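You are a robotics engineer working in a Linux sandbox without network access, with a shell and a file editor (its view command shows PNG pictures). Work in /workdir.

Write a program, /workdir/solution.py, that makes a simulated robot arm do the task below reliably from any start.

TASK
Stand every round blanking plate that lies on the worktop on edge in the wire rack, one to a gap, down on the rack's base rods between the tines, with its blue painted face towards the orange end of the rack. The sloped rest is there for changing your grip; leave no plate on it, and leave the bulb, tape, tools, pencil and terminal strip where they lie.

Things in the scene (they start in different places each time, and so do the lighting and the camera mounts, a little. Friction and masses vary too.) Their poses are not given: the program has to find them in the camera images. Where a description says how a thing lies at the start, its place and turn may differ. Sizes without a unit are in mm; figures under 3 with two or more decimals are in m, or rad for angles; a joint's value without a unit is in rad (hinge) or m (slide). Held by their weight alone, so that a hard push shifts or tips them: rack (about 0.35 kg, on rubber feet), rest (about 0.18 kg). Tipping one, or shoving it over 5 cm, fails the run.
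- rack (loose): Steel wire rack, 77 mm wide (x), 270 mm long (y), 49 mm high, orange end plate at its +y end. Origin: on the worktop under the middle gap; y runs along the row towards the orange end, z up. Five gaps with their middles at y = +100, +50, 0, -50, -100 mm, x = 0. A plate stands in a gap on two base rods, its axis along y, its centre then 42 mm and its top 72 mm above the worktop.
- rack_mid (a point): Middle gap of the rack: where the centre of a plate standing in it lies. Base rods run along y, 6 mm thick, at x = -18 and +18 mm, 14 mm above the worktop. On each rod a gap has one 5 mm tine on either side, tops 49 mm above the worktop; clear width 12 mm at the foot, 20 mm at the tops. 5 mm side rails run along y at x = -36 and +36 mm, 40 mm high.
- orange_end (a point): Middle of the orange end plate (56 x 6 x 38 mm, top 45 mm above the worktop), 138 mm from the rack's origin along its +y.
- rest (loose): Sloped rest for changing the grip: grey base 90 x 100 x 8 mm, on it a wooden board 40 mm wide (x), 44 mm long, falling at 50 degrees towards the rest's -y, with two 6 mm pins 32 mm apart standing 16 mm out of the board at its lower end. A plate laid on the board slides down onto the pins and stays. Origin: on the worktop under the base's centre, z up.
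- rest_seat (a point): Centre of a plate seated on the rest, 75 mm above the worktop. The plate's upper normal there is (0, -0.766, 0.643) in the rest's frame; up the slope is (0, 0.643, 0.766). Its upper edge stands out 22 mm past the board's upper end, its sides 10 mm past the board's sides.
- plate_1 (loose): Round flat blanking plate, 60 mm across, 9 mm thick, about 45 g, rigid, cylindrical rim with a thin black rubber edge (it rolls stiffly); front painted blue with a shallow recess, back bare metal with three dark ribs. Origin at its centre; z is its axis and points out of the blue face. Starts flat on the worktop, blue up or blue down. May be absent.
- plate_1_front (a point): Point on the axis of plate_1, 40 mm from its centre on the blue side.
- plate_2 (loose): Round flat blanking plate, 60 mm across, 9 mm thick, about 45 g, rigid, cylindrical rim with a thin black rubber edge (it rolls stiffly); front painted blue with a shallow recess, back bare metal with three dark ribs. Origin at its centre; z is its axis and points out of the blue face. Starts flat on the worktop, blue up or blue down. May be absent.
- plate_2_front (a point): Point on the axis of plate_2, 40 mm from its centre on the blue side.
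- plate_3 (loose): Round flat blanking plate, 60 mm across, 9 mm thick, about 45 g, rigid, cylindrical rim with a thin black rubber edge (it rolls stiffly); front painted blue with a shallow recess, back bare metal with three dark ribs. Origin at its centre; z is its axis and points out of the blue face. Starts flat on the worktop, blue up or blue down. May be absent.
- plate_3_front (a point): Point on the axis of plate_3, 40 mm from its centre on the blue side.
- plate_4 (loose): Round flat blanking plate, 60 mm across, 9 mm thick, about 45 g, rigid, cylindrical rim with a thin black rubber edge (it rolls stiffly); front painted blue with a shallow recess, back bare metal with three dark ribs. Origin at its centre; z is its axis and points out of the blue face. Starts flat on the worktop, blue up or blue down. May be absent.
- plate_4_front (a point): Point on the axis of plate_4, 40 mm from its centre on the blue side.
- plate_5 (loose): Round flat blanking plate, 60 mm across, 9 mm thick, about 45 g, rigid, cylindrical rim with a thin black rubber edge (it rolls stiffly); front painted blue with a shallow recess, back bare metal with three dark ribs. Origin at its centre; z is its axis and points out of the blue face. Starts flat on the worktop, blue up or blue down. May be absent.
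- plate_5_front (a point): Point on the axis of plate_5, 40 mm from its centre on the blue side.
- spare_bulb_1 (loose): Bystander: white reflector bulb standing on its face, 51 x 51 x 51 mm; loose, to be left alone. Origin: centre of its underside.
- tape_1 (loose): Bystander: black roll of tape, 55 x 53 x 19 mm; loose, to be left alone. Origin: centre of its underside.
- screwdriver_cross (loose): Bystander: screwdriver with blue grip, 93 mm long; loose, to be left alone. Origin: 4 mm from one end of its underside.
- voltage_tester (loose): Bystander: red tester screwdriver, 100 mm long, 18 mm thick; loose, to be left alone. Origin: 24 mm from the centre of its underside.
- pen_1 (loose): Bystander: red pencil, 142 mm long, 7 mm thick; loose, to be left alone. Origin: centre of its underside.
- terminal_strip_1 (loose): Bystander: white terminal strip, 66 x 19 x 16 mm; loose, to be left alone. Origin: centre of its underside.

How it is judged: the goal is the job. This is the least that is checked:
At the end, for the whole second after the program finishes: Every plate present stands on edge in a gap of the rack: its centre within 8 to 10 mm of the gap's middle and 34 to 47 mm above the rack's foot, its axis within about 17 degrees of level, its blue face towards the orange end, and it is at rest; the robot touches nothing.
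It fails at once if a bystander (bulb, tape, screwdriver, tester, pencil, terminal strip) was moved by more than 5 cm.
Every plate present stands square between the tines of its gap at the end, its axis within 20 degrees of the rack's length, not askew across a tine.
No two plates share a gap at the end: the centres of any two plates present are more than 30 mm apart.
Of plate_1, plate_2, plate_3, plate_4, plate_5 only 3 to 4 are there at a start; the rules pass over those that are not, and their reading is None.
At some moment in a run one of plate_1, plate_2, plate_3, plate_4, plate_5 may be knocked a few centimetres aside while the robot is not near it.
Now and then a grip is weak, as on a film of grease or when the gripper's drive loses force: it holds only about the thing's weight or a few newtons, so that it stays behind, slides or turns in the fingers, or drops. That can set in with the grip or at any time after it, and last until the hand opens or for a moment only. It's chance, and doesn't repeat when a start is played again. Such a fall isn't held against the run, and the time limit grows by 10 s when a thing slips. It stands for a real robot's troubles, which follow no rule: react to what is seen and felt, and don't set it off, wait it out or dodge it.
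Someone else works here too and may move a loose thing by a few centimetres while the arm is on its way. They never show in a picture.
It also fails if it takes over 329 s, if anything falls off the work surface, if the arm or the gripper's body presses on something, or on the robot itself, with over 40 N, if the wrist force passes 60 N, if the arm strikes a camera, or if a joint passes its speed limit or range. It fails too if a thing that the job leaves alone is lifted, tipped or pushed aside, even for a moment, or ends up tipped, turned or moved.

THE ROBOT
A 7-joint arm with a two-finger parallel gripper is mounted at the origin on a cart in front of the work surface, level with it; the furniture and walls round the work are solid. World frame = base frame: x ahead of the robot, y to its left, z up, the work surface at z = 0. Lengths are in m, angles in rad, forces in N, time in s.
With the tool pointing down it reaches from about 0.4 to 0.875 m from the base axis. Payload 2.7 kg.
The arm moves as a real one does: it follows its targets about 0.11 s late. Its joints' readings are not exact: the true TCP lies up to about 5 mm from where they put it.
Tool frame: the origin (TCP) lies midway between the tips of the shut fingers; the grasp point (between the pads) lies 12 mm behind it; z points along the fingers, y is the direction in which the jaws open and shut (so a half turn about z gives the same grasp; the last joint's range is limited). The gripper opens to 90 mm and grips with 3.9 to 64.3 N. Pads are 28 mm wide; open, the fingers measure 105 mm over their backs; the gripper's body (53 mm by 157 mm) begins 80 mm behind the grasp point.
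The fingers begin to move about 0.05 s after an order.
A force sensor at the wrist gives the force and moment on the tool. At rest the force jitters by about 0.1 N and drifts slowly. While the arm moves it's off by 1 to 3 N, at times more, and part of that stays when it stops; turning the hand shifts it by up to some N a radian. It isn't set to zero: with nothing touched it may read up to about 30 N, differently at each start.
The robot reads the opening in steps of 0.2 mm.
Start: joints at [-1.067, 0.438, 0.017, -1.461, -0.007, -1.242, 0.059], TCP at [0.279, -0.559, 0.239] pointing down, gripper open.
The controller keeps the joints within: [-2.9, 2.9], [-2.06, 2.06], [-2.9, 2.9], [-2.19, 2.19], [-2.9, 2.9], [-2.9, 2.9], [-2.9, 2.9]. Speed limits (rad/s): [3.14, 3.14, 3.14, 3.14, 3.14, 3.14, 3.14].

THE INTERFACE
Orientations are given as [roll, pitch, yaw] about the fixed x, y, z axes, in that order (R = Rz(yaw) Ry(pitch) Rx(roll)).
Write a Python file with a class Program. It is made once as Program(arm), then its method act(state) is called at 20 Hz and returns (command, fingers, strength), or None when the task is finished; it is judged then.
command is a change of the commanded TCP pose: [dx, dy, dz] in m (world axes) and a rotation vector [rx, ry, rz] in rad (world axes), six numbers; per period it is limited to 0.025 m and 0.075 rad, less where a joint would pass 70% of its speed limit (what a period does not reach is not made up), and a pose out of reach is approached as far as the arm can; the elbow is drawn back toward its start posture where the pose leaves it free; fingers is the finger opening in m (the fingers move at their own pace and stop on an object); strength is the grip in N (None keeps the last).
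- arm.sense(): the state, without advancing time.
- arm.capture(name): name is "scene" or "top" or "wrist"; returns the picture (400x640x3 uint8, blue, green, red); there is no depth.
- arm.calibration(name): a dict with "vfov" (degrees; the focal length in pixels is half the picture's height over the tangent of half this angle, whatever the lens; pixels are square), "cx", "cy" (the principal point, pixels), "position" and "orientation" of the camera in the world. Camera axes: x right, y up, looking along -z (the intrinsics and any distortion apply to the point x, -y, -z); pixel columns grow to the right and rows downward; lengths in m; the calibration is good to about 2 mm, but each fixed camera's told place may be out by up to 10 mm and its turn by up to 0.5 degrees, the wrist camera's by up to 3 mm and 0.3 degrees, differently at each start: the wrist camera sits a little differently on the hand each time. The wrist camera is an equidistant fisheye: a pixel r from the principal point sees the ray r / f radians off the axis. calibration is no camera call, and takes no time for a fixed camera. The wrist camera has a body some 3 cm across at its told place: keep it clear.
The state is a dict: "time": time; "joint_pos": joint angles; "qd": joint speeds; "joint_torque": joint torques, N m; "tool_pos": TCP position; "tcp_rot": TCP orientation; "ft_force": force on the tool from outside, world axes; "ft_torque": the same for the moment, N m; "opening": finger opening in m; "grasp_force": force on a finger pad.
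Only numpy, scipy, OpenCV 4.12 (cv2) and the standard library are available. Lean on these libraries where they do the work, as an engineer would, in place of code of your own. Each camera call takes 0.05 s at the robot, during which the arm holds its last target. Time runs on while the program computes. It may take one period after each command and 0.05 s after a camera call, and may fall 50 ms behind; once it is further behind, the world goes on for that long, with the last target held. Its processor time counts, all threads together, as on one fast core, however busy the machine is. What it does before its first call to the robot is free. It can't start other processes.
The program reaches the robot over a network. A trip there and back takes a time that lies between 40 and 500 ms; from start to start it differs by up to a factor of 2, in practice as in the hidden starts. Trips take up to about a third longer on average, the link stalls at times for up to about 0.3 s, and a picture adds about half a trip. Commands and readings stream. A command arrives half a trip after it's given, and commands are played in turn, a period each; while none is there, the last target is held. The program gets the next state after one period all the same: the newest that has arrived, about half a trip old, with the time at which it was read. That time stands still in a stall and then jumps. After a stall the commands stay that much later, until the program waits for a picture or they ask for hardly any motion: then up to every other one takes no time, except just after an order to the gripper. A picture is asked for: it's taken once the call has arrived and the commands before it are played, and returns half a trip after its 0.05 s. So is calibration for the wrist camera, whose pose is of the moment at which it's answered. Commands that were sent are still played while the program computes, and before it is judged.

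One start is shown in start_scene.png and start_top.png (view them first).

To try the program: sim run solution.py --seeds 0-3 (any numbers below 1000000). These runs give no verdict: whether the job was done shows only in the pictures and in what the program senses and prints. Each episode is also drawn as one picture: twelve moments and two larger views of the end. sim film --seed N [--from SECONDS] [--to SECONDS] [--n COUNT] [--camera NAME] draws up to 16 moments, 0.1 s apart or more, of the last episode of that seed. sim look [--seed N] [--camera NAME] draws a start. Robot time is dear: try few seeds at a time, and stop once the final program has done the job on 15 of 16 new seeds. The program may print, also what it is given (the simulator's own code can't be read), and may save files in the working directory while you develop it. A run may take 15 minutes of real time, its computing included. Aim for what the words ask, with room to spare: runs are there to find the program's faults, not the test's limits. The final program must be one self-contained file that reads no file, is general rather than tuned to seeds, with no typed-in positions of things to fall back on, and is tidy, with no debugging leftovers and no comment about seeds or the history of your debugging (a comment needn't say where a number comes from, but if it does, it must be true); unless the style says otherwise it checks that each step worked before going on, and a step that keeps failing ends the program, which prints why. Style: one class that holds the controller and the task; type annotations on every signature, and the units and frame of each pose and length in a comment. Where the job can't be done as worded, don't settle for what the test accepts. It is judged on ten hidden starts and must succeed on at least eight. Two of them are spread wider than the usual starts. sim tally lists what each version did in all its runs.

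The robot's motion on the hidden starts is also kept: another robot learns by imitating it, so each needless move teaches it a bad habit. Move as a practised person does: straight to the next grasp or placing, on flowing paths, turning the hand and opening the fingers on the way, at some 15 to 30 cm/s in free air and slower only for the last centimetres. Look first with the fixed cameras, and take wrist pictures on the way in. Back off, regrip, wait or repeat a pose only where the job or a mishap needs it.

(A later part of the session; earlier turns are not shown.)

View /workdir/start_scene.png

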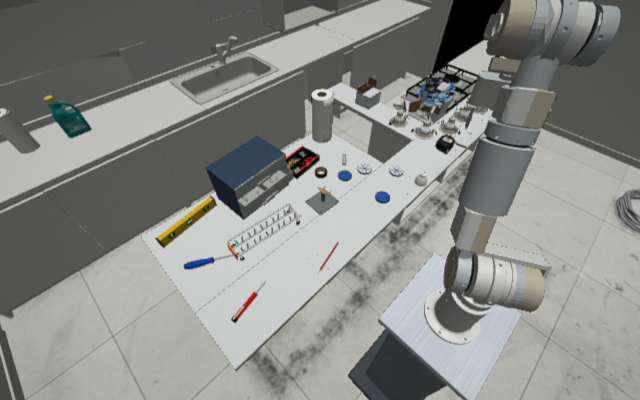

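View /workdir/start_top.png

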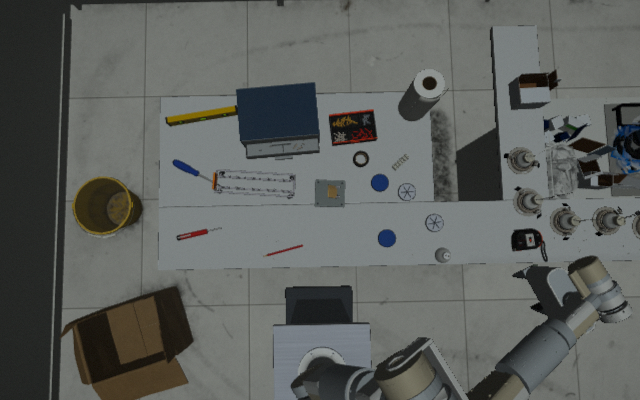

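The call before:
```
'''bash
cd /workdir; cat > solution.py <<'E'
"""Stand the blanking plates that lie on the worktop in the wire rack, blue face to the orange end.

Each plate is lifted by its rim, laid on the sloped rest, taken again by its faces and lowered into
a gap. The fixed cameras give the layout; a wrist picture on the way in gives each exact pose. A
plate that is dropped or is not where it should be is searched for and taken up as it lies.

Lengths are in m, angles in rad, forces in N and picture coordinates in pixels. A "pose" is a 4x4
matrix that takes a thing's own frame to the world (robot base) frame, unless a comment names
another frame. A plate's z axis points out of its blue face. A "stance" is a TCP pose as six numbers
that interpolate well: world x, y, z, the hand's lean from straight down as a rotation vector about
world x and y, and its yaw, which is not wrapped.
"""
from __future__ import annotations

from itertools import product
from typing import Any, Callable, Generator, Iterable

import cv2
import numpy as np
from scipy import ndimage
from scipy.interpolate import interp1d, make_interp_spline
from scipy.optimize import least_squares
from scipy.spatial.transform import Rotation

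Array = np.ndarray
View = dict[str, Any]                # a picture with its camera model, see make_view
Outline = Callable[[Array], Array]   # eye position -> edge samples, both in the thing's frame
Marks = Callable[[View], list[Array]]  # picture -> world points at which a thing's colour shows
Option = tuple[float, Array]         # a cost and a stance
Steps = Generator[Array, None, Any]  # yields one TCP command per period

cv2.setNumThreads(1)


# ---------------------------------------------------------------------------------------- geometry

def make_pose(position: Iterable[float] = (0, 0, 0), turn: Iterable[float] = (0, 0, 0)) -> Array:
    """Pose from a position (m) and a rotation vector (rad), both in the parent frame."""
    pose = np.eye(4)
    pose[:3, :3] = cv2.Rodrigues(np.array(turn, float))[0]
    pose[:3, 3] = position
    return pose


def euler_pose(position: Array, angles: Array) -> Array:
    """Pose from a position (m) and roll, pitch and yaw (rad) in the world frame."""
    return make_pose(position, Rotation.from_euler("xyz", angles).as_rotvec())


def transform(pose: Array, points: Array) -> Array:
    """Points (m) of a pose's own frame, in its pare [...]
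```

def plan_grid(centre: Array, half: tuple[float, float], height: float) -> Array:
    """World points (m) of a plan that reaches half (m) from centre: rows go by x, columns by y."""
    x, y = (c + np.arange(-h, h + 1e-9, PLAN_STEP) for c, h in zip(centre, half))
    return np.stack(np.broadcast_arrays(x[:, None], y, height), axis=-1)


def plate_templates() -> tuple[Array, list[Array]]:
    """Plans of a plate's blue face (how blue) and of its ribbed back at six turns (how dark)."""
    x, y, _ = np.moveaxis(plan_grid(np.zeros(2), (0.0375, 0.0375), 0), -1, 0)
    radius = np.hypot(x, y)
    rim = np.exp(-((radius - PLATE_RADIUS) / 0.003) ** 2)
    backs = []
    for turn in np.radians(np.arange(0, 60, 10)):
        off_rib = np.min([np.abs(x * np.sin(a) - y * np.cos(a))
                          for a in turn + np.radians([0, 60, 120])], axis=0)
        ribs = np.exp(-(off_rib / 0.003) ** 2) * (radius < 0.023)
        backs.append((rim + ribs).astype(np.float32))
    return (radius < PLATE_RADIUS).astype(np.float32), backs


BLUE_FACE, RIBBED_BACKS = plate_templates()


def lying_plates(view: View, centre: Array, half: tuple[float, float]) -> list[Array]:
    """Rough world poses of the plates that lie flat within half (m) of centre (m, world)."""
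    grid = plan_grid(centre, half, PLATE_THICKNESS)
    plan = sample(view["image"], project(view, grid))
    blue, dark = blueness(plan), -cv2.GaussianBlur(plan.mean(axis=2), (0, 0), 0.6)
    margin = len(BLUE_FACE) // 2
    inner = np.s_[margin:-margin, margin:-margin]
    front = cv2.matchTemplate(blue, BLUE_FACE, cv2.TM_CCOEFF_NORMED)
    front *= cv2.blur(blue, (11, 11))[inner] > 0.15
    back = np.max([cv2.matchTemplate(dark, t, cv2.TM_CCOEFF_NORMED) for t in RIBBED_BACKS], axis=0)
    plates = []
    for match, least, side in ((front, 0.78, np.eye(4)), (back, 0.55, FLIP)):
        peaks = (match > least) & (match == cv2.dilate(match, np.ones((25, 25))))
        plates += [make_pose((*point[:2], PLATE_HALF)) @ side
                   for point in grid[inner][peaks] if within_reach(point)]
    return plates


def plate_guesses(view: View) -> list[Array]:
    """World poses, z towards the camera, of plates that would explain the picture's round patches."""
    blue, shade = blueness(view["image"]) > 0.2, view["image"].max(axis=2)
    black = (shade < BLACK) & (view["clear"] > 0)
    solid = [cv2.morphologyEx(mask.astype(np.uint8), cv2.MORPH_CLOSE, np.ones((9, 9)))
             for mask in (blue, blue | black)]
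    thick = cv2.morphologyEx(black.astype(np.uint8), cv2.MORPH_OPEN, np.ones((3, 3)))
    guesses = []
    for mask in (*solid, thick, shade < 0.55, shade < 0.8):
        for contour in cv2.findContours(mask.astype(np.uint8), cv2.RETR_LIST,
                                        cv2.CHAIN_APPROX_NONE)[0]:
            if not 60 < len(contour) < 700:
                continue
            directions = rays(view, cv2.convexHull(contour)[:, 0].astype(float))
            facing = make_pose(view["pose"][:3, 3], lean_to(-unit(directions.mean(axis=0))))
            local = directions @ facing[:3, :3]
            middle, sides, angle = cv2.minAreaRect((local[:, :2] / -local[:, 2:]).astype(np.float32))
            distance = 2 * PLATE_RADIUS / max(*sides, 1e-6)  # m
            long_axis = np.radians(angle + 90 * (sides[1] > sides[0]))
            centre = facing @ make_pose(distance * np.r_[middle, -1], (0, 0, long_axis))
            if -0.05 < centre[2, 3] < 0.12 and within_reach(centre[:3, 3]):
                tilt = np.arccos(np.clip(1.1 * min(sides) / max(sides) - 0.12, 0, 1))
                guesses += [centre @ make_pose(turn=(side * tilt, 0, 0)) for side in (-1, 1)]
    return guesses


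def rim_blackness(view: View, plate: Array) -> float:
    """Share of the rim facing the camera that is black, for a plate at a world pose."""
    eye, radial = eye_in(view, plate), ring(48)
    facing = radial[radial @ unit(eye * (1, 1, 0)) > 0.65]
    colours = colours_at(view, transform(plate, PLATE_RADIUS * facing))
    return float(np.mean(colours.max(axis=1) < BLACK)) if len(colours) else 0.0


def face_side(view: View, plate: Array) -> int:
    """1 if the face in sight of a plate at a world pose is blue, -1 if it has ribs, else 0."""
    face = np.array([0, 0, np.copysign(PLATE_HALF, eye_in(view, plate)[2])])
    hub, disc = (colours_at(view, transform(plate, face + radius * ring(48)))
                 for radius in (0.001, 0.016))
    if len(disc) < 24 or not len(hub):
        return 0
    if np.mean(blueness(disc) > 0.15) > 0.4:
        return 1
    metal = np.percentile(disc.mean(axis=1), 70)
    return -1 if metal > 0.2 and hub.mean() < 0.8 * metal else 0


def plates_in_sight(view: View, centre: Array) -> list[tuple[Array, bool]]:
    """World poses of the plates in a wrist picture, however they lie, nearest to centre (m) first.

    With each comes whether a face is in sight; if not, its z axis may point out of either face.
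    """
    found = []
    for guess in lying_plates(view, centre, (0.3, 0.3)):
        plate, fit = fit_outline(view, plate_outline, guess, (0.005, 0.005, 0.01, 0, 0, 0))
        if fit > 0.85:
            found.append((3.0, plate, True))
    for guess in plate_guesses(view):
        plate, fit = fit_outline(view, plate_outline, guess, (0.02, 0.02, 0.02, 0.3, 0.3, 0))
        eye = eye_in(view, plate)
        side = 0 if edge_on(eye) else face_side(view, plate)
        black = rim_blackness(view, plate)
        resting = -0.008 < plate_points(plate)[:, 2].min() < 0.08
        if resting and fit > 0.55 and black > 0.5 and (side or edge_on(eye) and black > 0.9):
            found.append((fit + black / 2, plate @ FLIP if side * eye[2] < 0 else plate, side != 0))
    plates: list[tuple[Array, bool]] = []
    for _, plate, sided in sorted(found, key=lambda item: -item[0]):
        if all(np.linalg.norm(np.cross(plate[:3, 3] - other[:3, 3],
                                       unit(other[:3, 3] - view["pose"][:3, 3]))) > 0.012
               for other, _ in plates):
            plates.append((plate, sided))
    return sorted(plates, key=lambda item: np.linalg.norm(item[0][:2, 3] - centre[:2]))


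def held_centre(view: View, tcp: Array) -> Array | None:
    """Centre (m, tool frame) of the plate held by its faces, from the two ends of its black rim."""
    eye = eye_in(view, tcp) * (1, 0, 1)
    angles = np.radians(np.arange(4, 35.5, 0.02))  # from tool z towards tool -x
    directions = np.c_[-np.sin(angles), np.zeros_like(angles), np.cos(angles)]
    pixels = project(view, transform(tcp, eye + 0.19 * directions))
    runs, count = ndimage.label(sample(view["image"], pixels[None])[0].max(axis=1) < 0.42)
    if not count:
        return None
    rim = np.flatnonzero(runs == np.bincount(runs)[1:].argmax() + 1)
    half_angle = (angles[rim[-1]] - angles[rim[0]]) / 2 + 1e-6
    centre = eye + PLATE_RADIUS / np.sin(half_angle) * directions[rim[len(rim) // 2]]
    return centre if abs(centre[0]) < 0.03 and 0.003 < centre[2] < 0.035 else None


# ------------------------------------------------------------------------------ what is in the way

BULK_HEIGHT = 0.19  # m, parts of the hand below this keep clear of large things on the worktop


def bulk_distance(view: View) -> Array:
    """Plan of the work area: distance (m, negative inside) to the nearest large thing.

    A large thing is a dark patch of over 180 square cm, with the greyer parts on its near side.
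    """
    shade = sample(view["image"], project(view, plan_grid(WORK_CENTRE, WORK_HALF, 0))).min(axis=2)
    dark, grey = (cv2.morphologyEx((shade < level).astype(np.uint8), cv2.MORPH_OPEN, np.ones((5, 5)))
                  for level in (0.5, 0.9))
    _, labels, stats, _ = cv2.connectedComponentsWithStats(dark)
    large = (stats[:, cv2.CC_STAT_AREA] * PLAN_STEP ** 2 > 0.018)[labels] & (dark > 0)
    bulk = ndimage.binary_dilation(large, [[1], [1], [0]], iterations=32, mask=grey > 0)
    return PLAN_STEP * (ndimage.distance_transform_edt(~bulk) - ndimage.distance_transform_edt(bulk))


def finger_clutter(view: View, plate: Array, yaws: Array) -> Array:
    """For each hand yaw, how much (0..1) lies where the fingers go down beside a plate's pose."""
    half = 0.08  # m
    grid = plan_grid(plate[:2, 3], (half, half), plate[2, 3])
    pixels = project(view, grid)
    plan = sample(view["image"], pixels)
    known = (sample(view["clear"], pixels) > 0) & (
        np.linalg.norm(grid - plate[:3, 3], axis=2) > PLATE_RADIUS + 0.006)
    if not known.any():
        return np.zeros(len(yaws))
    worktop = np.percentile(plan[known], 65, axis=0) + 1e-3
    contrast = cv2.GaussianBlur(np.abs(plan / worktop - 1).max(axis=2) * known, (0, 0), 1.5)
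    nearness = cv2.GaussianBlur(np.clip((contrast - 0.07) / 0.08, 0, 1), (0, 0), 2.5)
    finger = box_points((-0.017, 0.038), (0.017, 0.052), 4)  # m, tool x and y, with a margin
    spots = np.stack([np.vstack([finger, -finger]) @ make_pose(turn=(0, 0, yaw))[:2, :2].T
                      for yaw in yaws])
    return sample(nearness, (spots[..., ::-1] + half) / PLAN_STEP).max(axis=1)


# ----------------------------------------------------------------------------------------- the arm

PERIOD = 0.05  # s
JOINT_AXES = np.array([(0, 0, 1), (0, 1, 0), (0, 0, 1), (0, -1, 0), (0, 0, 1), (0, -1, 0),
                       (0, 0, 1)], float)
LINKS = np.array([(0, 0, 0.2588), (0, 0.0707, 0), (0, 0, 0.4993), (0, -0.0598, 0), (0, 0, 0.4342),
                  (0, -0.0437, 0), (0, 0, 0.3317)])  # m, to the next joint, in each link's frame
JOINT_RANGE = np.array([2.9, 2.06, 2.9, 2.19, 2.9, 2.9, 2.9]) - 0.01            # rad
START_JOINTS = np.array([-1.067, 0.438, 0.017, -1.461, -0.007, -1.242, 0.059])  # rad
ELBOW_DRAW = 0.7 * np.array([0, 1, 1, 1, 1, 1, 0])  # 1/s, the controller's pull to START_JOINTS
SPEED, TURN_SPEED, JOINT_SPEED = 0.28, 1.38, 1.85   # m/s, rad/s and rad/s in free air
TOUCH_SPEED = 0.025                                 # m/s at the end of an approach
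STILL_SPEED = 0.04                                  # m/s read, below which a picture is asked for
LAG_PERIODS = 5                                     # from a command to the reading that shows it


def arm_model(joints: Array) -> tuple[Array, Array]:
    """World pose of the TCP and its 6x7 Jacobian (world axes) at some joint angles (rad)."""
    pose, origins, axes = np.eye(4), np.empty((7, 3)), np.empty((7, 3))
    for i in range(7):
        origins[i], axes[i] = pose[:3, 3], pose[:3, :3] @ JOINT_AXES[i]
        pose[:3, :3] = pose[:3, :3] @ cv2.Rodrigues(JOINT_AXES[i] * joints[i])[0]
        pose[:3, 3] += pose[:3, :3] @ LINKS[i]
    pose[:3, :2] *= -1
    return pose, np.vstack([np.cross(axes, pose[:3, 3] - origins).T, axes.T])


def joint_path(joints: Array, stances: Array, duration: float) -> Array:
    """Joint angles (rad) with which the controller follows some stances in a duration (s)."""
    path = []
    for stance in stances:
        pose, jacobian = arm_model(joints)
        error = pose_change(pose, stance_pose(stance))
        step = ELBOW_DRAW * (START_JOINTS - joints) * duration / len(stances)
        free = np.ones(7, bool)
        for _ in range(2):
            usable = jacobian * free
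            step = step + usable.T @ np.linalg.solve(usable @ usable.T + 1e-5 * np.eye(6),
                                                     error - jacobian @ step)
            free = np.abs(joints + step) < JOINT_RANGE
            step = np.clip(joints + step, -JOINT_RANGE, JOINT_RANGE) - joints
            if free.all():
                break
        joints = joints + step
        path.append(joints)
    return np.array(path)


def rounded_path(corners: list[Array], count: int) -> Array:
    """count evenly spaced stances along straight legs between corners, the corners rounded."""
    scale = np.array([1, 1, 1, 0.15, 0.15, 0.15])  # m per m and m per rad
    lengths = np.linalg.norm(np.diff(corners, axis=0) * scale, axis=1) + 1e-9
    blends = np.minimum(0.08 / lengths, 0.5)
    share = np.linspace(0, 1, 12)[:, None]
    points = [corners[0]]
    for i in range(1, len(corners) - 1):
        points.append(corners[i] + (1 - share) ** 2 * blends[i - 1] * (corners[i - 1] - corners[i])
                      + share ** 2 * blends[i] * (corners[i + 1] - corners[i]))
    points = np.vstack([*points, corners[-1]])
    run = np.r_[0, np.cumsum(np.linalg.norm(np.diff(points, axis=0) * scale, axis=1) + 1e-9)]
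    return interp1d(run / run[-1], points, axis=0)(np.linspace(0, 1, count))


def timed_path(joints: Array, corners: list[Array], end_speed: float) -> Array:
    """One stance per period along corners, within the speed limits of the TCP and the joints.

    The TCP gathers speed over the first centimetres and slows to end_speed (m/s) over the last.
    """
    path = rounded_path(corners, 41)
    legs = np.diff(path, axis=0)
    lengths = np.linalg.norm(legs[:, :3], axis=1)
    run = np.cumsum(lengths) - lengths / 2
    speeds = np.minimum(SPEED, np.minimum(0.07 + 5 * run, end_speed + 3.5 * (lengths.sum() - run)))
    times = np.maximum(lengths / speeds, np.linalg.norm(legs[:, 3:], axis=1) / TURN_SPEED)
    joint_legs = np.diff(joint_path(joints, path, times.sum()), axis=0)
    times[2:] = np.maximum(times, np.abs(joint_legs).max(axis=1) / JOINT_SPEED)[2:]
    clock = np.r_[0, np.cumsum(np.maximum(times, ndimage.uniform_filter1d(times, 5)) + 1e-6)]
    ticks = np.diff(np.linspace(0, 1, int(clock[-1] / PERIOD) + 2))
    ramp = np.hanning(9)[1:-1]
    progress = np.clip(np.cumsum(np.convolve(ticks, ramp / ramp.sum())), 0, 1)
    return make_interp_spline(clock / clock[-1], path, k=2)(progress)


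# ---------------------------------------------------------------------------------------- the task

RIM_OPENING, FACE_OPENING, RELEASE_OPENING = 0.076, 0.028, 0.021  # m between the pads
GRIP = 25.0            # N
TOUCH_FORCE = 7.0      # N, a change in the wrist force that means contact
ARRIVED = 0.004        # m, contact this near the end of an approach is no fault
TIP_CLEARANCE = 0.003  # m from the underside of a plate held by its rim up to the fingertips
FACE_REACH = 0.0135    # m from the centre of a plate held by its faces to the fingertips
TRAVEL_HEIGHT = 0.125  # m, TCP above the worktop, at which the hand clears the rest and the rack
MAX_TRIES = 4          # at one step
MAX_MISHAPS = 8        # lost plates in one run


def face_grip(swing: float) -> Array:
    """TCP pose, in a plate's slope frame, that holds it by the faces, swung (rad) about its axis."""
    reach = FACE_REACH + TIP_HALF * abs(np.sin(swing))  # m, keeps the fingertip's corner clear
    return make_pose(turn=(0, 0, swing)) @ make_pose((0, reach, 0), (np.pi / 2, 0, 0))


def laying_pose(skew: Array) -> Array:
    """Pose, in the rest's frame, in which a plate is let go, skewed (rad about x, y) to the seat."""
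    turn = make_pose(turn=(*skew, 0))
    board = box_points((-0.020, -0.028, -PLATE_HALF), (0.020, 0.008, -PLATE_HALF))  # m, seat frame
    lift = np.max(board @ turn[:3, 2] + PLATE_HALF) / turn[2, 2]  # m, until it clears the board
    return SEAT @ make_pose((0, 0.0025, 0.002 + lift)) @ turn


def standing_pose(gap: float, lean: float = 0.0) -> Array:
    """Pose, in the rack's frame, of a plate that stands in a gap (m) and leans (rad) on the tines."""
    foot = 0.024  # m from the plate's centre down to where it rests on the rods
    return (make_pose((0, gap, STAND_HEIGHT - foot), (lean - np.pi / 2, 0, 0))
            @ make_pose((0, -foot, 0)))


class Program:
    """The controller and the task: act() plays the commands that the generator run() yields."""

    def __init__(self, arm: Any) -> None:
        self.arm = arm
        self.state: dict[str, Any] = {}
        self.steps = self.run()
        self.stance = np.zeros(6)           # the commanded stance
        self.fingers = 0.09                 # m, the commanded opening
        self.held_width = 0.0               # m across the plate in the hand, 0 with an empty hand
        self.held = np.eye(4)               # pose of that plate in the tool frame
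        self.wrist_lens: dict[str, Any] = {}
        self.camera = np.eye(4)             # pose of the wrist camera in the tool frame
        self.top: View = {}                 # the top camera's picture of the start
        self.top_fix: Array | None = None   # world shift that makes the top camera agree with the arm
        self.bulk = np.zeros((1, 1))        # m, see bulk_distance
        self.rest = np.eye(4)               # world pose
        self.rack = np.eye(4)               # world pose
        self.plates: list[Array] = []       # world poses of the plates that wait on the worktop
        self.lost: list[Array] = []         # m, world: where each missing plate was last
        self.filled: set[float] = set()     # m, rack frame: the gaps that hold a plate

    def act(self, state: dict[str, Any]) -> tuple[Array, float, float] | None:
        """One control period."""
        self.state = state
        try:
            command = next(self.steps, None)
        except RuntimeError as failure:
            print(f"Stopped at {state['time']:.1f} s: {failure}.")
            return None
        return None if command is None else (command, self.fingers, GRIP)

    def run(self) -> Steps:
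        """The whole task."""
        self.stance = pose_stance(self.tcp(), self.state["joint_pos"][0])
        self.calibrate_wrist()
        self.survey_worktop()
        mishaps = 0
        while self.plates or self.lost:
            mishaps += len(self.lost)
            if mishaps > MAX_MISHAPS:
                raise RuntimeError("plates keep being dropped or missed")
            plate = (yield from self.search()) if self.lost else None
            if plate is None and self.plates:
                plate = self.next_plate()
            if plate is None and self.lost:
                raise RuntimeError("a plate is lost and no camera shows it")
            if plate is not None and not (yield from self.rack_plate(plate)):
                print(f"{self.state['time']:.1f} s: a plate is not where it should be; looking.")
                self.lost.append(self.state["tool_pos"])
            if not self.plates and not self.lost:
                yield from self.check_rack()
        print(f"{len(self.filled)} plates stand in the rack.")

    def rack_plate(self, plate: Array) -> Steps:
        """Bring the plate at a world pose into the rack; returns False if it is lost on the way."""
        if self.by_rim(plate):
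            plate = (yield from self.take_by_rim(plate)) and (yield from self.lay_on_rest())
        if plate is False or not (yield from self.take_by_faces(plate)):
            return False
        return (yield from self.stand_in_rack())

    # ----- moving

    def tcp(self) -> Array:
        """World pose of the TCP as the arm reads it."""
        return euler_pose(self.state["tool_pos"], self.state["tcp_rot"])

    def command(self, stance: Array) -> Array:
        """The command that takes the arm's target to a stance."""
        change = pose_change(stance_pose(self.stance), stance_pose(stance))
        self.stance = stance
        return change

    def dropped(self) -> bool:
        """Whether the fingers have closed on the place of a plate that they held."""
        return self.state["opening"] < self.held_width - 0.005

    def route(self, goal: Array, height: float = TRAVEL_HEIGHT) -> list[Array]:
        """Stances that lead up to a height (m), across, and down to a goal stance."""
        ends = [moved(end, (0, 0, height - end[2])) for end in (self.stance, goal)
                if end[2] < height - 0.01]
        return [*ends, goal]

    def travel(self, corners: list[Array], opening: float | None = None) -> Steps:
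        """Move through free air by way of some stances; brake early if the plate is dropped.

        The fingers go to opening (m), if it is given, once the hand is 3 cm on its way.
        """
        path = timed_path(self.state["joint_pos"], [self.stance, *corners], 0.12)
        for i, stance in enumerate(path):
            if self.dropped() and 0 < i < len(path) - 5:
                braking = i - 1 + np.cumsum([0.85, 0.7, 0.5, 0.3, 0.15])
                for slower in interp1d(range(len(path)), path, axis=0)(braking):
                    yield self.command(slower)
                return
            if opening and (i == len(path) - 1 or np.linalg.norm((stance - path[0])[:3]) > 0.03):
                self.fingers = opening
            yield self.command(stance)

    def approach(self, goal: Array, lead_in: Array) -> Steps:
        """Move to a world TCP pose, coming in from lead_in (m, world axes) away from it.

        Trims out the error that joint friction leaves, and stops if the hand meets something or
        drops its plate. Returns whether it arrived.
        """
        end, way_out = pose_stance(goal, self.stance[5]), unit(lead_in)
        across = np.eye(3) - np.outer(way_out, way_out)
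        lagging = np.clip((self.state["tool_pos"] - self.stance[:3]) @ way_out, -0.002, 0.002)  # m
        corners = [self.stance, moved(end, lead_in), moved(end, (0.0004 - lagging / 2) * way_out)]
        path = timed_path(self.state["joint_pos"], corners, TOUCH_SPEED)
        free_force, read_at, trim = self.state["ft_force"], self.state["time"], np.zeros(3)
        for i, stance in enumerate([*path, path[-1], path[-1]]):
            left = self.state["tool_pos"] - end[:3]  # m, world
            if np.linalg.norm(self.state["ft_force"] - free_force) > TOUCH_FORCE or self.dropped():
                yield self.command(np.r_[self.state["tool_pos"] + 0.0005 * way_out, self.stance[3:]])
                return np.linalg.norm(left) < ARRIVED and not self.dropped()
            aimed = across @ (path[max(i - LAG_PERIODS, 0), :3] - end[:3])
            if (self.state["time"] > read_at and np.linalg.norm(aimed) < 0.002
                    and np.linalg.norm(left) < 0.02):
                trim -= 0.15 * np.clip(across @ left - aimed, -0.002, 0.002)
            read_at = self.state["time"]
            yield self.command(moved(stance, trim))
        return True

    def grip(self, width: float, plate: Array) -> Steps:
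        """Close the fingers on a plate at a world pose; returns whether they stop at width (m)."""
        self.fingers, last, start = 0.0, self.state, self.state["opening"]
        for _ in range(40):
            yield np.zeros(6)
            now = self.state
            if (now["time"] > last["time"] and now["opening"] < start - 0.002
                    and abs(now["opening"] - last["opening"]) < 0.0005):
                break
            last = now
        if abs(self.state["opening"] - width) > 0.003:
            yield from self.release(start)
            return False
        self.held_width, self.held = width, np.linalg.inv(self.tcp()) @ plate
        self.held[1, 3] = 0.0
        return True

    def release(self, opening: float) -> Steps:
        """Open the fingers to an opening (m)."""
        self.fingers, self.held_width = opening, 0.0
        for _ in range(40):
            yield np.zeros(6)
            if self.state["opening"] > opening - 0.005:
                return
        raise RuntimeError("the fingers do not open")

    # ----- choosing how to hold the hand

    def crowding_cost(self, stance: Array, opening: float) -> float:
        """Rises from 0 as the hand nears large things, the worktop, the rest or the rack."""
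        tcp, boxes = stance_pose(stance), hand_boxes(opening)
        points = transform(tcp, np.vstack([box_points(*box, 3) for box in boxes]))
        cells = (points[points[:, 2] < BULK_HEIGHT, :2] - WORK_CENTRE + WORK_HALF) / PLAN_STEP
        to_bulk = ndimage.map_coordinates(self.bulk, cells.T, order=1, mode="nearest").min(initial=1)
        things = transform(np.linalg.inv(tcp), np.vstack([
            transform(self.rest, REST_POINTS), transform(self.rack, RACK_POINTS),
            *(plate_points(self.rack @ standing_pose(gap)) for gap in self.filled)]))[:, None]
        to_things = np.maximum(boxes[:, 0] - things, things - boxes[:, 1]).max(axis=2).min()
        return (80 * max(0.0, 0.02 - to_bulk) + 500 * max(0.0, 0.003 - to_things)
                + 1000 * max(0.0, -points[:, 2].min()))

    def strain_cost(self, stance: Array) -> float:
        """Rises from 0 as a stance folds the elbow, swings it aside or is out of reach."""
        count = int(np.abs(stance - self.stance).max() / 0.2) + 5
        line = np.vstack([np.linspace(self.stance, stance, count), [stance] * 3])
        joints = joint_path(self.state["joint_pos"], line, 2.5)[-1]
        miss = np.linalg.norm(pose_change(arm_model(joints)[0], stance_pose(stance)))
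        return (200 * max(0.0, miss - 0.001) + 30 * max(0.0, abs(joints[3]) - 2.11)
                + 2 * max(0.0, abs(joints[2]) - 0.6) + 0.5 * max(0.0, abs(joints[6]) - 2.6))

    def cheapest(self, options: list[Option], opening: float) -> tuple[int, float]:
        """Index and whole cost of the best option, counting crowding at an opening (m) and strain."""
        best, least = 0, np.inf
        for i in np.argsort([cost for cost, _ in options]):
            cost, stance = options[i]
            if cost >= least:
                break
            cost += self.crowding_cost(stance, opening)
            if cost < least:
                cost += self.strain_cost(stance)
            if cost < least:
                best, least = int(i), cost
        return best, least

    def windings(self, pose: Array) -> list[Array]:
        """The stances of a world TCP pose whose yaw the last joint may reach, turning either way."""
        bearing = np.arctan2(pose[1, 3], pose[0, 3])
        stances = [pose_stance(pose, bearing + side) for side in (-0.25, 0.25)]
        return stances if abs(stances[0][5] - stances[1][5]) > 1 else stances[:1]

    def rim_stance(self, plate: Array, view: View) -> tuple[Array, float]:
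        """Stance and cost of the best rim grasp of a plate at a world pose that a view shows."""
        upper = slope_frame(plate)[:3, 2]
        tips = plate[:3, 3] + (TIP_CLEARANCE - PLATE_HALF) * upper
        yaws = self.stance[5] + np.radians(np.arange(-350, 351, 10))
        yaws = yaws[np.abs(yaws - np.arctan2(tips[1], tips[0])) < 2.8]
        turns = np.abs([yaws - self.stance[5], yaws - yaw_of(self.rest) + np.pi / 2]) / TURN_SPEED
        trips = [[np.linalg.norm(tips[:2] - place[:2]) / SPEED]  # s, here to there and on to the rest
                 for place in (self.stance, self.rest[:3, 3])]
        costs = (6 * finger_clutter(view, plate, yaws) + 0.2 * (turns[0] > 0)
                 + np.sum(0.3 * np.maximum(turns - trips, 0) + 0.05 * turns, axis=0))
        options = []
        for (cost, yaw), pitch in product(zip(costs, yaws), (0.0, -0.18, 0.18)):
            pose = stance_pose(np.r_[tips, lean_to(upper)[:2], yaw]) @ make_pose(turn=(0, pitch, 0))
            options.append((cost + 6 * abs(pitch), pose_stance(pose, yaw)))
        best, cost = self.cheapest(options, RIM_OPENING)
        return options[best][1], cost

    def face_stance(self, plate: Array) -> tuple[Array, float]:
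        """Stance and cost of the best face grasp of a plate at a world pose."""
        options = []
        for swing, spin in product(np.radians(np.arange(-25, 26, 5)), (0, np.pi)):
            pose = slope_frame(plate) @ face_grip(swing) @ make_pose(turn=(0, 0, spin))
            options += [(3 * abs(swing) + 0.3 * abs(stance[5] - self.stance[5]), stance)
                        for stance in self.windings(pose)]
        best, cost = self.cheapest(options, FACE_OPENING)
        return options[best][1], cost

    def seated(self, plate: Array) -> bool:
        """Whether a plate at a world pose lies on the rest's seat."""
        seat = self.rest @ SEAT
        return apart(plate, seat) < 0.012 and abs(plate[:3, 2] @ seat[:3, 2]) > 0.95

    def by_rim(self, plate: Array) -> bool:
        """Whether a plate at a world pose is better taken by its rim than by its faces."""
        slope = np.degrees(np.arccos(min(abs(plate[2, 2]), 1.0)))
        if self.seated(plate) or not 35 < slope < 55:
            return slope < 45 and not self.seated(plate)
        return self.rim_stance(plate, self.top)[1] - 2 < self.face_stance(plate)[1]

    def next_plate(self) -> Array:
        """Take the nearest waiting plate with room for the fingers off the list: its world pose."""
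        yaws = np.radians(np.arange(0, 180, 10))
        costs = [apart(plate, self.tcp()) + 3 * finger_clutter(self.top, plate, yaws).min()
                 for plate in self.plates]
        return self.plates.pop(int(np.argmin(costs)))

    # ----- looking

    def fixed_view(self, name: str) -> View:
        """A picture from a fixed camera."""
        lens = self.arm.calibration(name)
        return make_view(self.arm.capture(name), lens,
                         euler_pose(lens["position"], lens["orientation"]), False)

    def look(self) -> Steps:
        """Let the arm come to rest and return a wrist picture in which the hand is marked."""
        for period in range(20):
            speeds = arm_model(self.state["joint_pos"])[1] @ self.state["qd"]
            speed = np.linalg.norm(speeds[:3]) + 0.2 * np.linalg.norm(speeds[3:])  # m/s
            if period >= 2 and speed < STILL_SPEED:
                break
            yield np.zeros(6)
        image = self.arm.capture("wrist")
        self.state = self.arm.sense()
        tcp = self.tcp()
        unreached = np.abs(pose_change(stance_pose(self.stance), tcp))
        if unreached[:3].max() > 0.006 or unreached[3:].max() > 0.02:
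            self.stance = pose_stance(tcp, self.stance[5])
        view = make_view(image, self.wrist_lens, tcp @ self.camera, True)
        for box in hand_boxes(self.state["opening"])[:4]:
            hide(view, transform(tcp, box_points(*box)))
        view["clear"][BODY_ROW:] = 0
        return view

    def calibrate_wrist(self) -> None:
        """Find where the wrist camera sits on the hand from where it sees the finger pads."""
        lens = self.wrist_lens = self.arm.calibration("wrist")
        told = np.linalg.inv(self.tcp()) @ euler_pose(lens["position"], lens["orientation"])
        view = make_view(self.arm.capture("wrist"), lens, told, True)
        pads = pad_outline(self.state["opening"])
        hand, fit = fit_outline(view, lambda _: pads, np.eye(4), (0.003, 0.003, 0.003, 0, 0, 0))
        self.camera = np.linalg.inv(hand) @ told if fit > 0.6 else told

    def survey_worktop(self) -> None:
        """Find the plates, the rest, the rack and the large things with the fixed cameras."""
        self.top, scene = self.fixed_view("top"), self.fixed_view("scene")
        self.rest = survey([self.top, scene], board_marks, BOARD, rest_outline, np.radians(8))
        self.rack = survey([self.top], orange_marks, ORANGE, rack_outline, np.radians(4))
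        self.plates = lying_plates(self.top, WORK_CENTRE, WORK_HALF)
        if self.rest is None or self.rack is None or not self.plates:
            raise RuntimeError("the fixed cameras do not show the rest, the rack and the plates")
        self.bulk = bulk_distance(self.top)

    def align_top(self, expected: list[Array], seen: list[Array]) -> None:
        """Shift all that the top camera gave, by the world poses of plates that the wrist sees."""
        shifts = [b[:2, 3] - a[:2, 3] for a, b in product(expected, seen) if apart(a, b) < 0.025]
        if shifts:
            fix = self.top_fix = make_pose((*np.median(shifts, axis=0), 0))
            self.top["pose"] = fix @ self.top["pose"]
            self.rest, self.rack = fix @ self.rest, fix @ self.rack
            self.plates = [fix @ plate for plate in self.plates]
            self.bulk = ndimage.shift(self.bulk, fix[:2, 3] / PLAN_STEP, order=0, mode="nearest")

    def gap_of(self, plate: Array) -> float | None:
        """The gap (m, rack frame) in which a plate at a world pose stands square, if any."""
        local = np.linalg.inv(self.rack) @ plate
        for gap in GAPS:
            off = np.abs(local[:3, 3] - (0, gap, STAND_HEIGHT))
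            if np.all(off < 0.009) and abs(local[1, 2]) > np.cos(0.3):
                return gap
        return None

    def accounted_for(self, plate: Array) -> bool:
        """Whether a plate at a world pose is one that waits on the worktop or has been racked."""
        waiting = plate[2, 3] < PLATE_THICKNESS and any(apart(plate, p) < 0.025 for p in self.plates)
        return waiting or any(apart(plate, self.rack @ standing_pose(gap)) < 0.018
                              and abs(plate[:3, 2] @ self.rack[:3, 1]) > 0.85 for gap in self.filled)

    def lookout(self, place: Array, height: float) -> Array:
        """Upright stance at a height (m) from which the wrist camera sees round a world point (m)."""
        bearing = np.arctan2(place[1], place[0])
        yaw = np.clip(self.stance[5], bearing - 2.3, bearing + 2.3)
        spot = place[:2] - 0.06 * np.array([np.cos(yaw), np.sin(yaw)])
        spot = unit(spot) * np.clip(np.linalg.norm(spot), 0.44, 0.66)
        return np.r_[spot, height, 0, 0, yaw]

    def search(self) -> Steps:
        """Look for a lost plate, first where it was last, then all over the worktop.

        Returns its world pose, or None if it is not found or already stands right in the rack.
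        """
        self.held_width = 0.0
        places = [(self.lost[-1], TRAVEL_HEIGHT + 0.015), (self.rest[:3, 3], 0.17),
                  (self.rack[:3, 3], 0.17), *((np.array([0.5, y]), 0.22) for y in (0.3, 0, -0.3))]
        for look in range(12):
            if not places:
                break
            place, height = places.pop(0)
            back = moved(self.stance, -0.03 * stance_pose(self.stance)[:3, 2])
            up = [back, moved(back, (0, 0, TRAVEL_HEIGHT - back[2]))] * int(back[2] < 0.115)
            yield from self.travel([*up, self.lookout(place, height)], RIM_OPENING)
            view = yield from self.look()
            strays = [(plate, sided) for plate, sided in plates_in_sight(view, place)
                      if not self.accounted_for(plate)]
            if strays and strays[0][1]:
                plate = strays[0][0]
                self.lost.pop()
                if self.gap_of(plate) is None or plate[:3, 2] @ self.rack[:3, 1] < 0:
                    return plate
                self.filled.add(self.gap_of(plate))
                return None
            if strays:
                aside = slope_frame(strays[0][0])
                places.insert(0, (transform(aside, (0, 0, 0.1 * (-1) ** look)), 0.15))
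            elif not places or look == 0:
                top = self.fixed_view("top")
                top["pose"] = self.top["pose"]
                places[:0] = [(plate[:3, 3], TRAVEL_HEIGHT)
                              for plate in lying_plates(top, WORK_CENTRE, WORK_HALF)
                              if not self.accounted_for(plate)]
        return None

    def check_rack(self) -> Steps:
        """Lift the hand clear and see that each filled gap holds a plate; those that don't are lost."""
        yield from self.travel([moved(self.stance, (0, 0, max(0, TRAVEL_HEIGHT - self.stance[2])))])
        view = yield from self.look()
        view["clear"][:BODY_ROW] = 1
        for gap in sorted(self.filled):
            poses = [self.rack @ standing_pose(gap, lean) for lean in np.linspace(-0.27, 0.27, 13)]
            if max(rim_blackness(view, pose) for pose in poses) < 0.75:
                self.filled.remove(gap)
                self.lost.append(poses[0][:3, 3])

    # ----- the steps for one plate

    def take_by_rim(self, plate: Array) -> Steps:
        """Take a plate that lies near a world pose by its rim; returns whether it is held."""
        grasp, _ = self.rim_stance(plate, self.top)
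        yield from self.travel(self.route(moved(grasp, 0.065 * slope_frame(plate)[:3, 2])),
                               RIM_OPENING)
        view = yield from self.look()
        hide(self.top, plate_points(plate))
        lying = lying_plates(view, plate[:2, 3], (0.2, 0.2))
        if self.top_fix is None:
            self.align_top([plate, *self.plates], lying)
        plate = self.plate_near(view, plate, lying)
        if plate is None:
            return False
        grasp = stance_pose(self.rim_stance(plate, view)[0])
        if not (yield from self.approach(grasp, 0.055 * slope_frame(plate)[:3, 2])):
            return False
        if not (yield from self.grip(2 * PLATE_RADIUS, plate)):
            return False
        axis = self.held[:3, 2]
        self.held[:3, :3] = make_pose(turn=(0, np.arctan2(axis[0], axis[2]), 0))[:3, :3]
        return True

    def plate_near(self, view: View, expected: Array, lying: list[Array]) -> Array | None:
        """Exact world pose of the plate near an expected pose; lying are the flat ones in view."""
        for guess in sorted(lying, key=lambda plate: apart(plate, expected)):
            plate, fit = fit_outline(view, plate_outline, guess, (0.005, 0.005, 0.005, 0, 0, 0))
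            if fit > 0.85 and apart(plate, expected) < 0.1 and not self.accounted_for(plate):
                return corrected(make_pose(plate[:3, 3] - guess[:3, 3]
                                           - (0, 0, plate[2, 3] - PLATE_HALF)) @ guess,
                                 plate, (0, 0, 0.002, 0, 0, 0))
        for plate, sided in plates_in_sight(view, expected[:3, 3]):
            if (sided and apart(plate, expected) < 0.1 and abs(plate[2, 2]) > 0.55
                    and not self.accounted_for(plate)):
                return plate
        return None

    def lay_on_rest(self) -> Steps:
        """Lay the plate that is held by its rim on the rest: its world pose then, or False."""
        side = FLIP if self.held[2, 2] > 0 else np.eye(4)  # turns the plate's z to the hand's side
        spin = make_pose(turn=(0, 0, -np.pi / 2)) @ FLIP @ side @ make_pose(turn=(0, np.pi, 0))
        skews = np.radians(list(product((0, -6, -12), (0, -6, 6, -12, 12, -18, 18, -24, 24))))

        def release_pose(skew: Array) -> Array:
            return self.rest @ laying_pose(skew) @ spin @ np.linalg.inv(self.held)

        for _ in range(MAX_TRIES):
            options = [(3 * np.linalg.norm(skew),
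                        pose_stance(release_pose(skew), yaw_of(self.rest) - np.pi / 2))
                       for skew in skews]
            best, _ = self.cheapest(options, RIM_OPENING)
            hover = moved(options[best][1], (0, 0, 0.05))
            yield from self.travel(self.route(hover, TRAVEL_HEIGHT + 0.005))
            if self.dropped():
                return False
            view = yield from self.look()
            self.measure_rim_hold(view)
            rest = relocate(view, self.rest, board_marks, BOARD, rest_outline)
            if rest is None:
                self.resurvey()
                continue
            self.rest = rest
            goal = release_pose(skews[best])
            off = np.abs(pose_change(goal, stance_pose(moved(hover, (0, 0, -0.05)))))
            if off[:3].max() < 0.025 and off[3:].max() < 0.3:
                if (yield from self.approach(goal, self.rest[:3, :3] @ (0, -0.008, 0.035))):
                    yield from self.release(RIM_OPENING)
                    return self.rest @ SEAT @ spin
        if self.dropped():
            return False
        raise RuntimeError("the plate can't be laid on the rest")

    def measure_rim_hold(self, view: View) -> None:
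        """See whether the plate held by its rim has slid or turned in the fingers, and mark it."""
        plate, doubt = self.tcp() @ self.held, (0.01, 0.0005, 0, 0, 0.2, 0)
        seen, fit = fit_outline(view, held_outline, plate, doubt)
        if fit < 0.7:
            for slide, turn in product((-0.008, 0, 0.008), (-0.8, -0.4, 0, 0.4, 0.8)):
                guess = plate @ make_pose((slide, 0, 0), (0, turn, 0))
                other, other_fit = fit_outline(view, held_outline, guess, doubt)
                if other_fit > max(fit + 0.1, 0.7):
                    seen, fit = other, other_fit
        if fit > 0.5:
            plate = corrected(plate, seen, (0.002, 1, 0.002, 1, 0.25, 1))
            self.held = np.linalg.inv(self.tcp()) @ plate
        hide(view, plate_points(plate))

    def resurvey(self) -> None:
        """Find the rest and the rack anew from above, as far as the arm does not hide them."""
        top = self.fixed_view("top")
        top["pose"] = self.top["pose"]
        rest = survey([top], board_marks, BOARD, rest_outline, np.radians(8))
        rack = survey([top], orange_marks, ORANGE, rack_outline, np.radians(4))
        if rest is not None and apart(rest, self.rest) < 0.12:
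            self.rest = make_pose(rest[:3, 3], (0, 0, yaw_of(self.rest)))
        if rack is not None and apart(rack, self.rack) < 0.12:
            self.rack = rack

    def take_by_faces(self, plate: Array) -> Steps:
        """Take a plate on the rest, or one that stands steeply, by its faces: whether it is held."""
        grasp, _ = self.face_stance(plate)
        in_hand = np.linalg.inv(stance_pose(grasp)) @ plate
        back = -stance_pose(grasp)[:3, 2]
        hover = moved(grasp, 0.05 * back)
        if self.stance[2] < TRAVEL_HEIGHT - 0.02:
            clear = moved(self.stance, (0, 0, 0.01) - 0.035 * stance_pose(self.stance)[:3, 2])
            corners = [clear, moved((clear + hover) / 2, (0, 0, 0.025)), hover]
        else:
            corners = self.route(hover)
        yield from self.travel(corners, FACE_OPENING)
        view = yield from self.look()
        if self.seated(plate):
            rest = relocate(view, self.rest, board_marks, BOARD, rest_outline)
            if rest is not None and apart(rest, self.rest) > 0.006:
                plate, self.rest = rest @ np.linalg.inv(self.rest) @ plate, rest
        turning = 0.02 if self.seated(plate) else 0.15  # rad
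        seen, fit = fit_outline(view, plate_outline, plate, (0.004, 0.004, 0.006, turning, turning, 0),
                                (10, 6, 3, 2))
        if fit < 0.4 or rim_blackness(view, seen) < 0.8:
            return False
        plate = corrected(plate, seen, (0.001, 0.001, 0, 0.1, 0.1, 1))
        if not (yield from self.approach(plate @ np.linalg.inv(in_hand), 0.04 * back)):
            return False
        return (yield from self.grip(PLATE_THICKNESS, plate))

    def stand_in_rack(self) -> Steps:
        """Lower the plate that is held by its faces into a free gap; returns False if it drops."""
        blue_side = np.sign(self.held[1, 2])  # along tool y
        upright = make_pose(turn=(0, 0, np.pi * (blue_side > 0))) @ FLIP  # TCP in the rack's axes
        centre = self.held[:3, 3]  # m, tool frame

        def release_pose(gap: float) -> Array:
            return self.rack @ make_pose((0, gap, STAND_HEIGHT)) @ upright @ make_pose(-centre)

        for attempt in range(MAX_TRIES):
            choices = [(gap, stance) for gap in GAPS if gap not in self.filled
                       for stance in self.windings(release_pose(gap))]
            options = [(0.1 * abs(stance[5] - self.stance[5]) - blue_side * gap, stance)
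                       for gap, stance in choices]
            gap, end = choices[self.cheapest(options, RELEASE_OPENING)[0]]
            hover = moved(end, (0, 0, 0.068))
            lift = 0.025 if attempt == 0 else 0.0  # m, so that the plate's foot clears the rest
            top = moved(self.stance, (0, 0, max(0, TRAVEL_HEIGHT + lift - self.stance[2])))
            yield from self.travel([top, hover])
            if self.dropped():
                return False
            view = yield from self.look()
            seen = held_centre(view, self.tcp())
            if seen is not None:
                centre = corrected(make_pose(centre), make_pose(seen),
                                   (0.002, 1, 0.003, 1, 1, 1))[:3, 3]
            hide(view, plate_points(self.tcp() @ make_pose(centre, (np.pi / 2, 0, 0))))
            for taken in self.filled:
                hide(view, plate_points(self.rack @ standing_pose(taken)))
            rack = relocate(view, self.rack, orange_marks, ORANGE, rack_outline)
            if rack is None:
                self.resurvey()
                continue
            self.rack = rack
            off = np.abs(pose_change(release_pose(gap), stance_pose(end)))
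            if off[:3].max() < 0.025 and off[3:].max() < 0.3:
                if (yield from self.approach(release_pose(gap), np.array([0, 0, 0.062]))):
                    yield from self.release(RELEASE_OPENING)
                    self.filled.add(gap)
                    return True
        if self.dropped():
            return False
        raise RuntimeError("the plate does not go down into a gap")
E
python3 - <<'E'
import sys; sys.path.insert(0,'/workdir')
from solution import *
np.set_printoptions(precision=2,suppress=True)
for blue_up in (True,False):
    plate=make_pose((0,0,0))@(np.eye(4) if blue_up else FLIP)
    tcp=stance_pose(np.r_[0,0,-.0015,0,0,.7]);held=np.linalg.inv(tcp)@plate
    ax=held[:3,2];held[:3,:3]=make_pose(turn=(0,np.arctan2(ax[0],ax[2]),0))[:3,:3];print(held[:3])
print((make_pose(turn=(0,0,-np.pi/2))@FLIP)[:3])
print(standing_pose(.05,.2))
E
```

```text
[[-1.  0.  0. -0.]
 [ 0.  1.  0.  0.]
 [-0.  0. -1. -0.]]
[[ 1.  0.  0. -0.]
 [ 0.  1.  0.  0.]
 [ 0.  0.  1. -0.]]
[[ 0. -1. -0.  0.]
 [-1. -0. -0.  0.]
 [ 0.  0. -1.  0.]]
[[ 1.    0.    0.    0.  ]
 [ 0.    0.2   0.98  0.05]
 [ 0.   -0.98  0.2   0.04]
 [ 0.    0.    0.    1.  ]]
```

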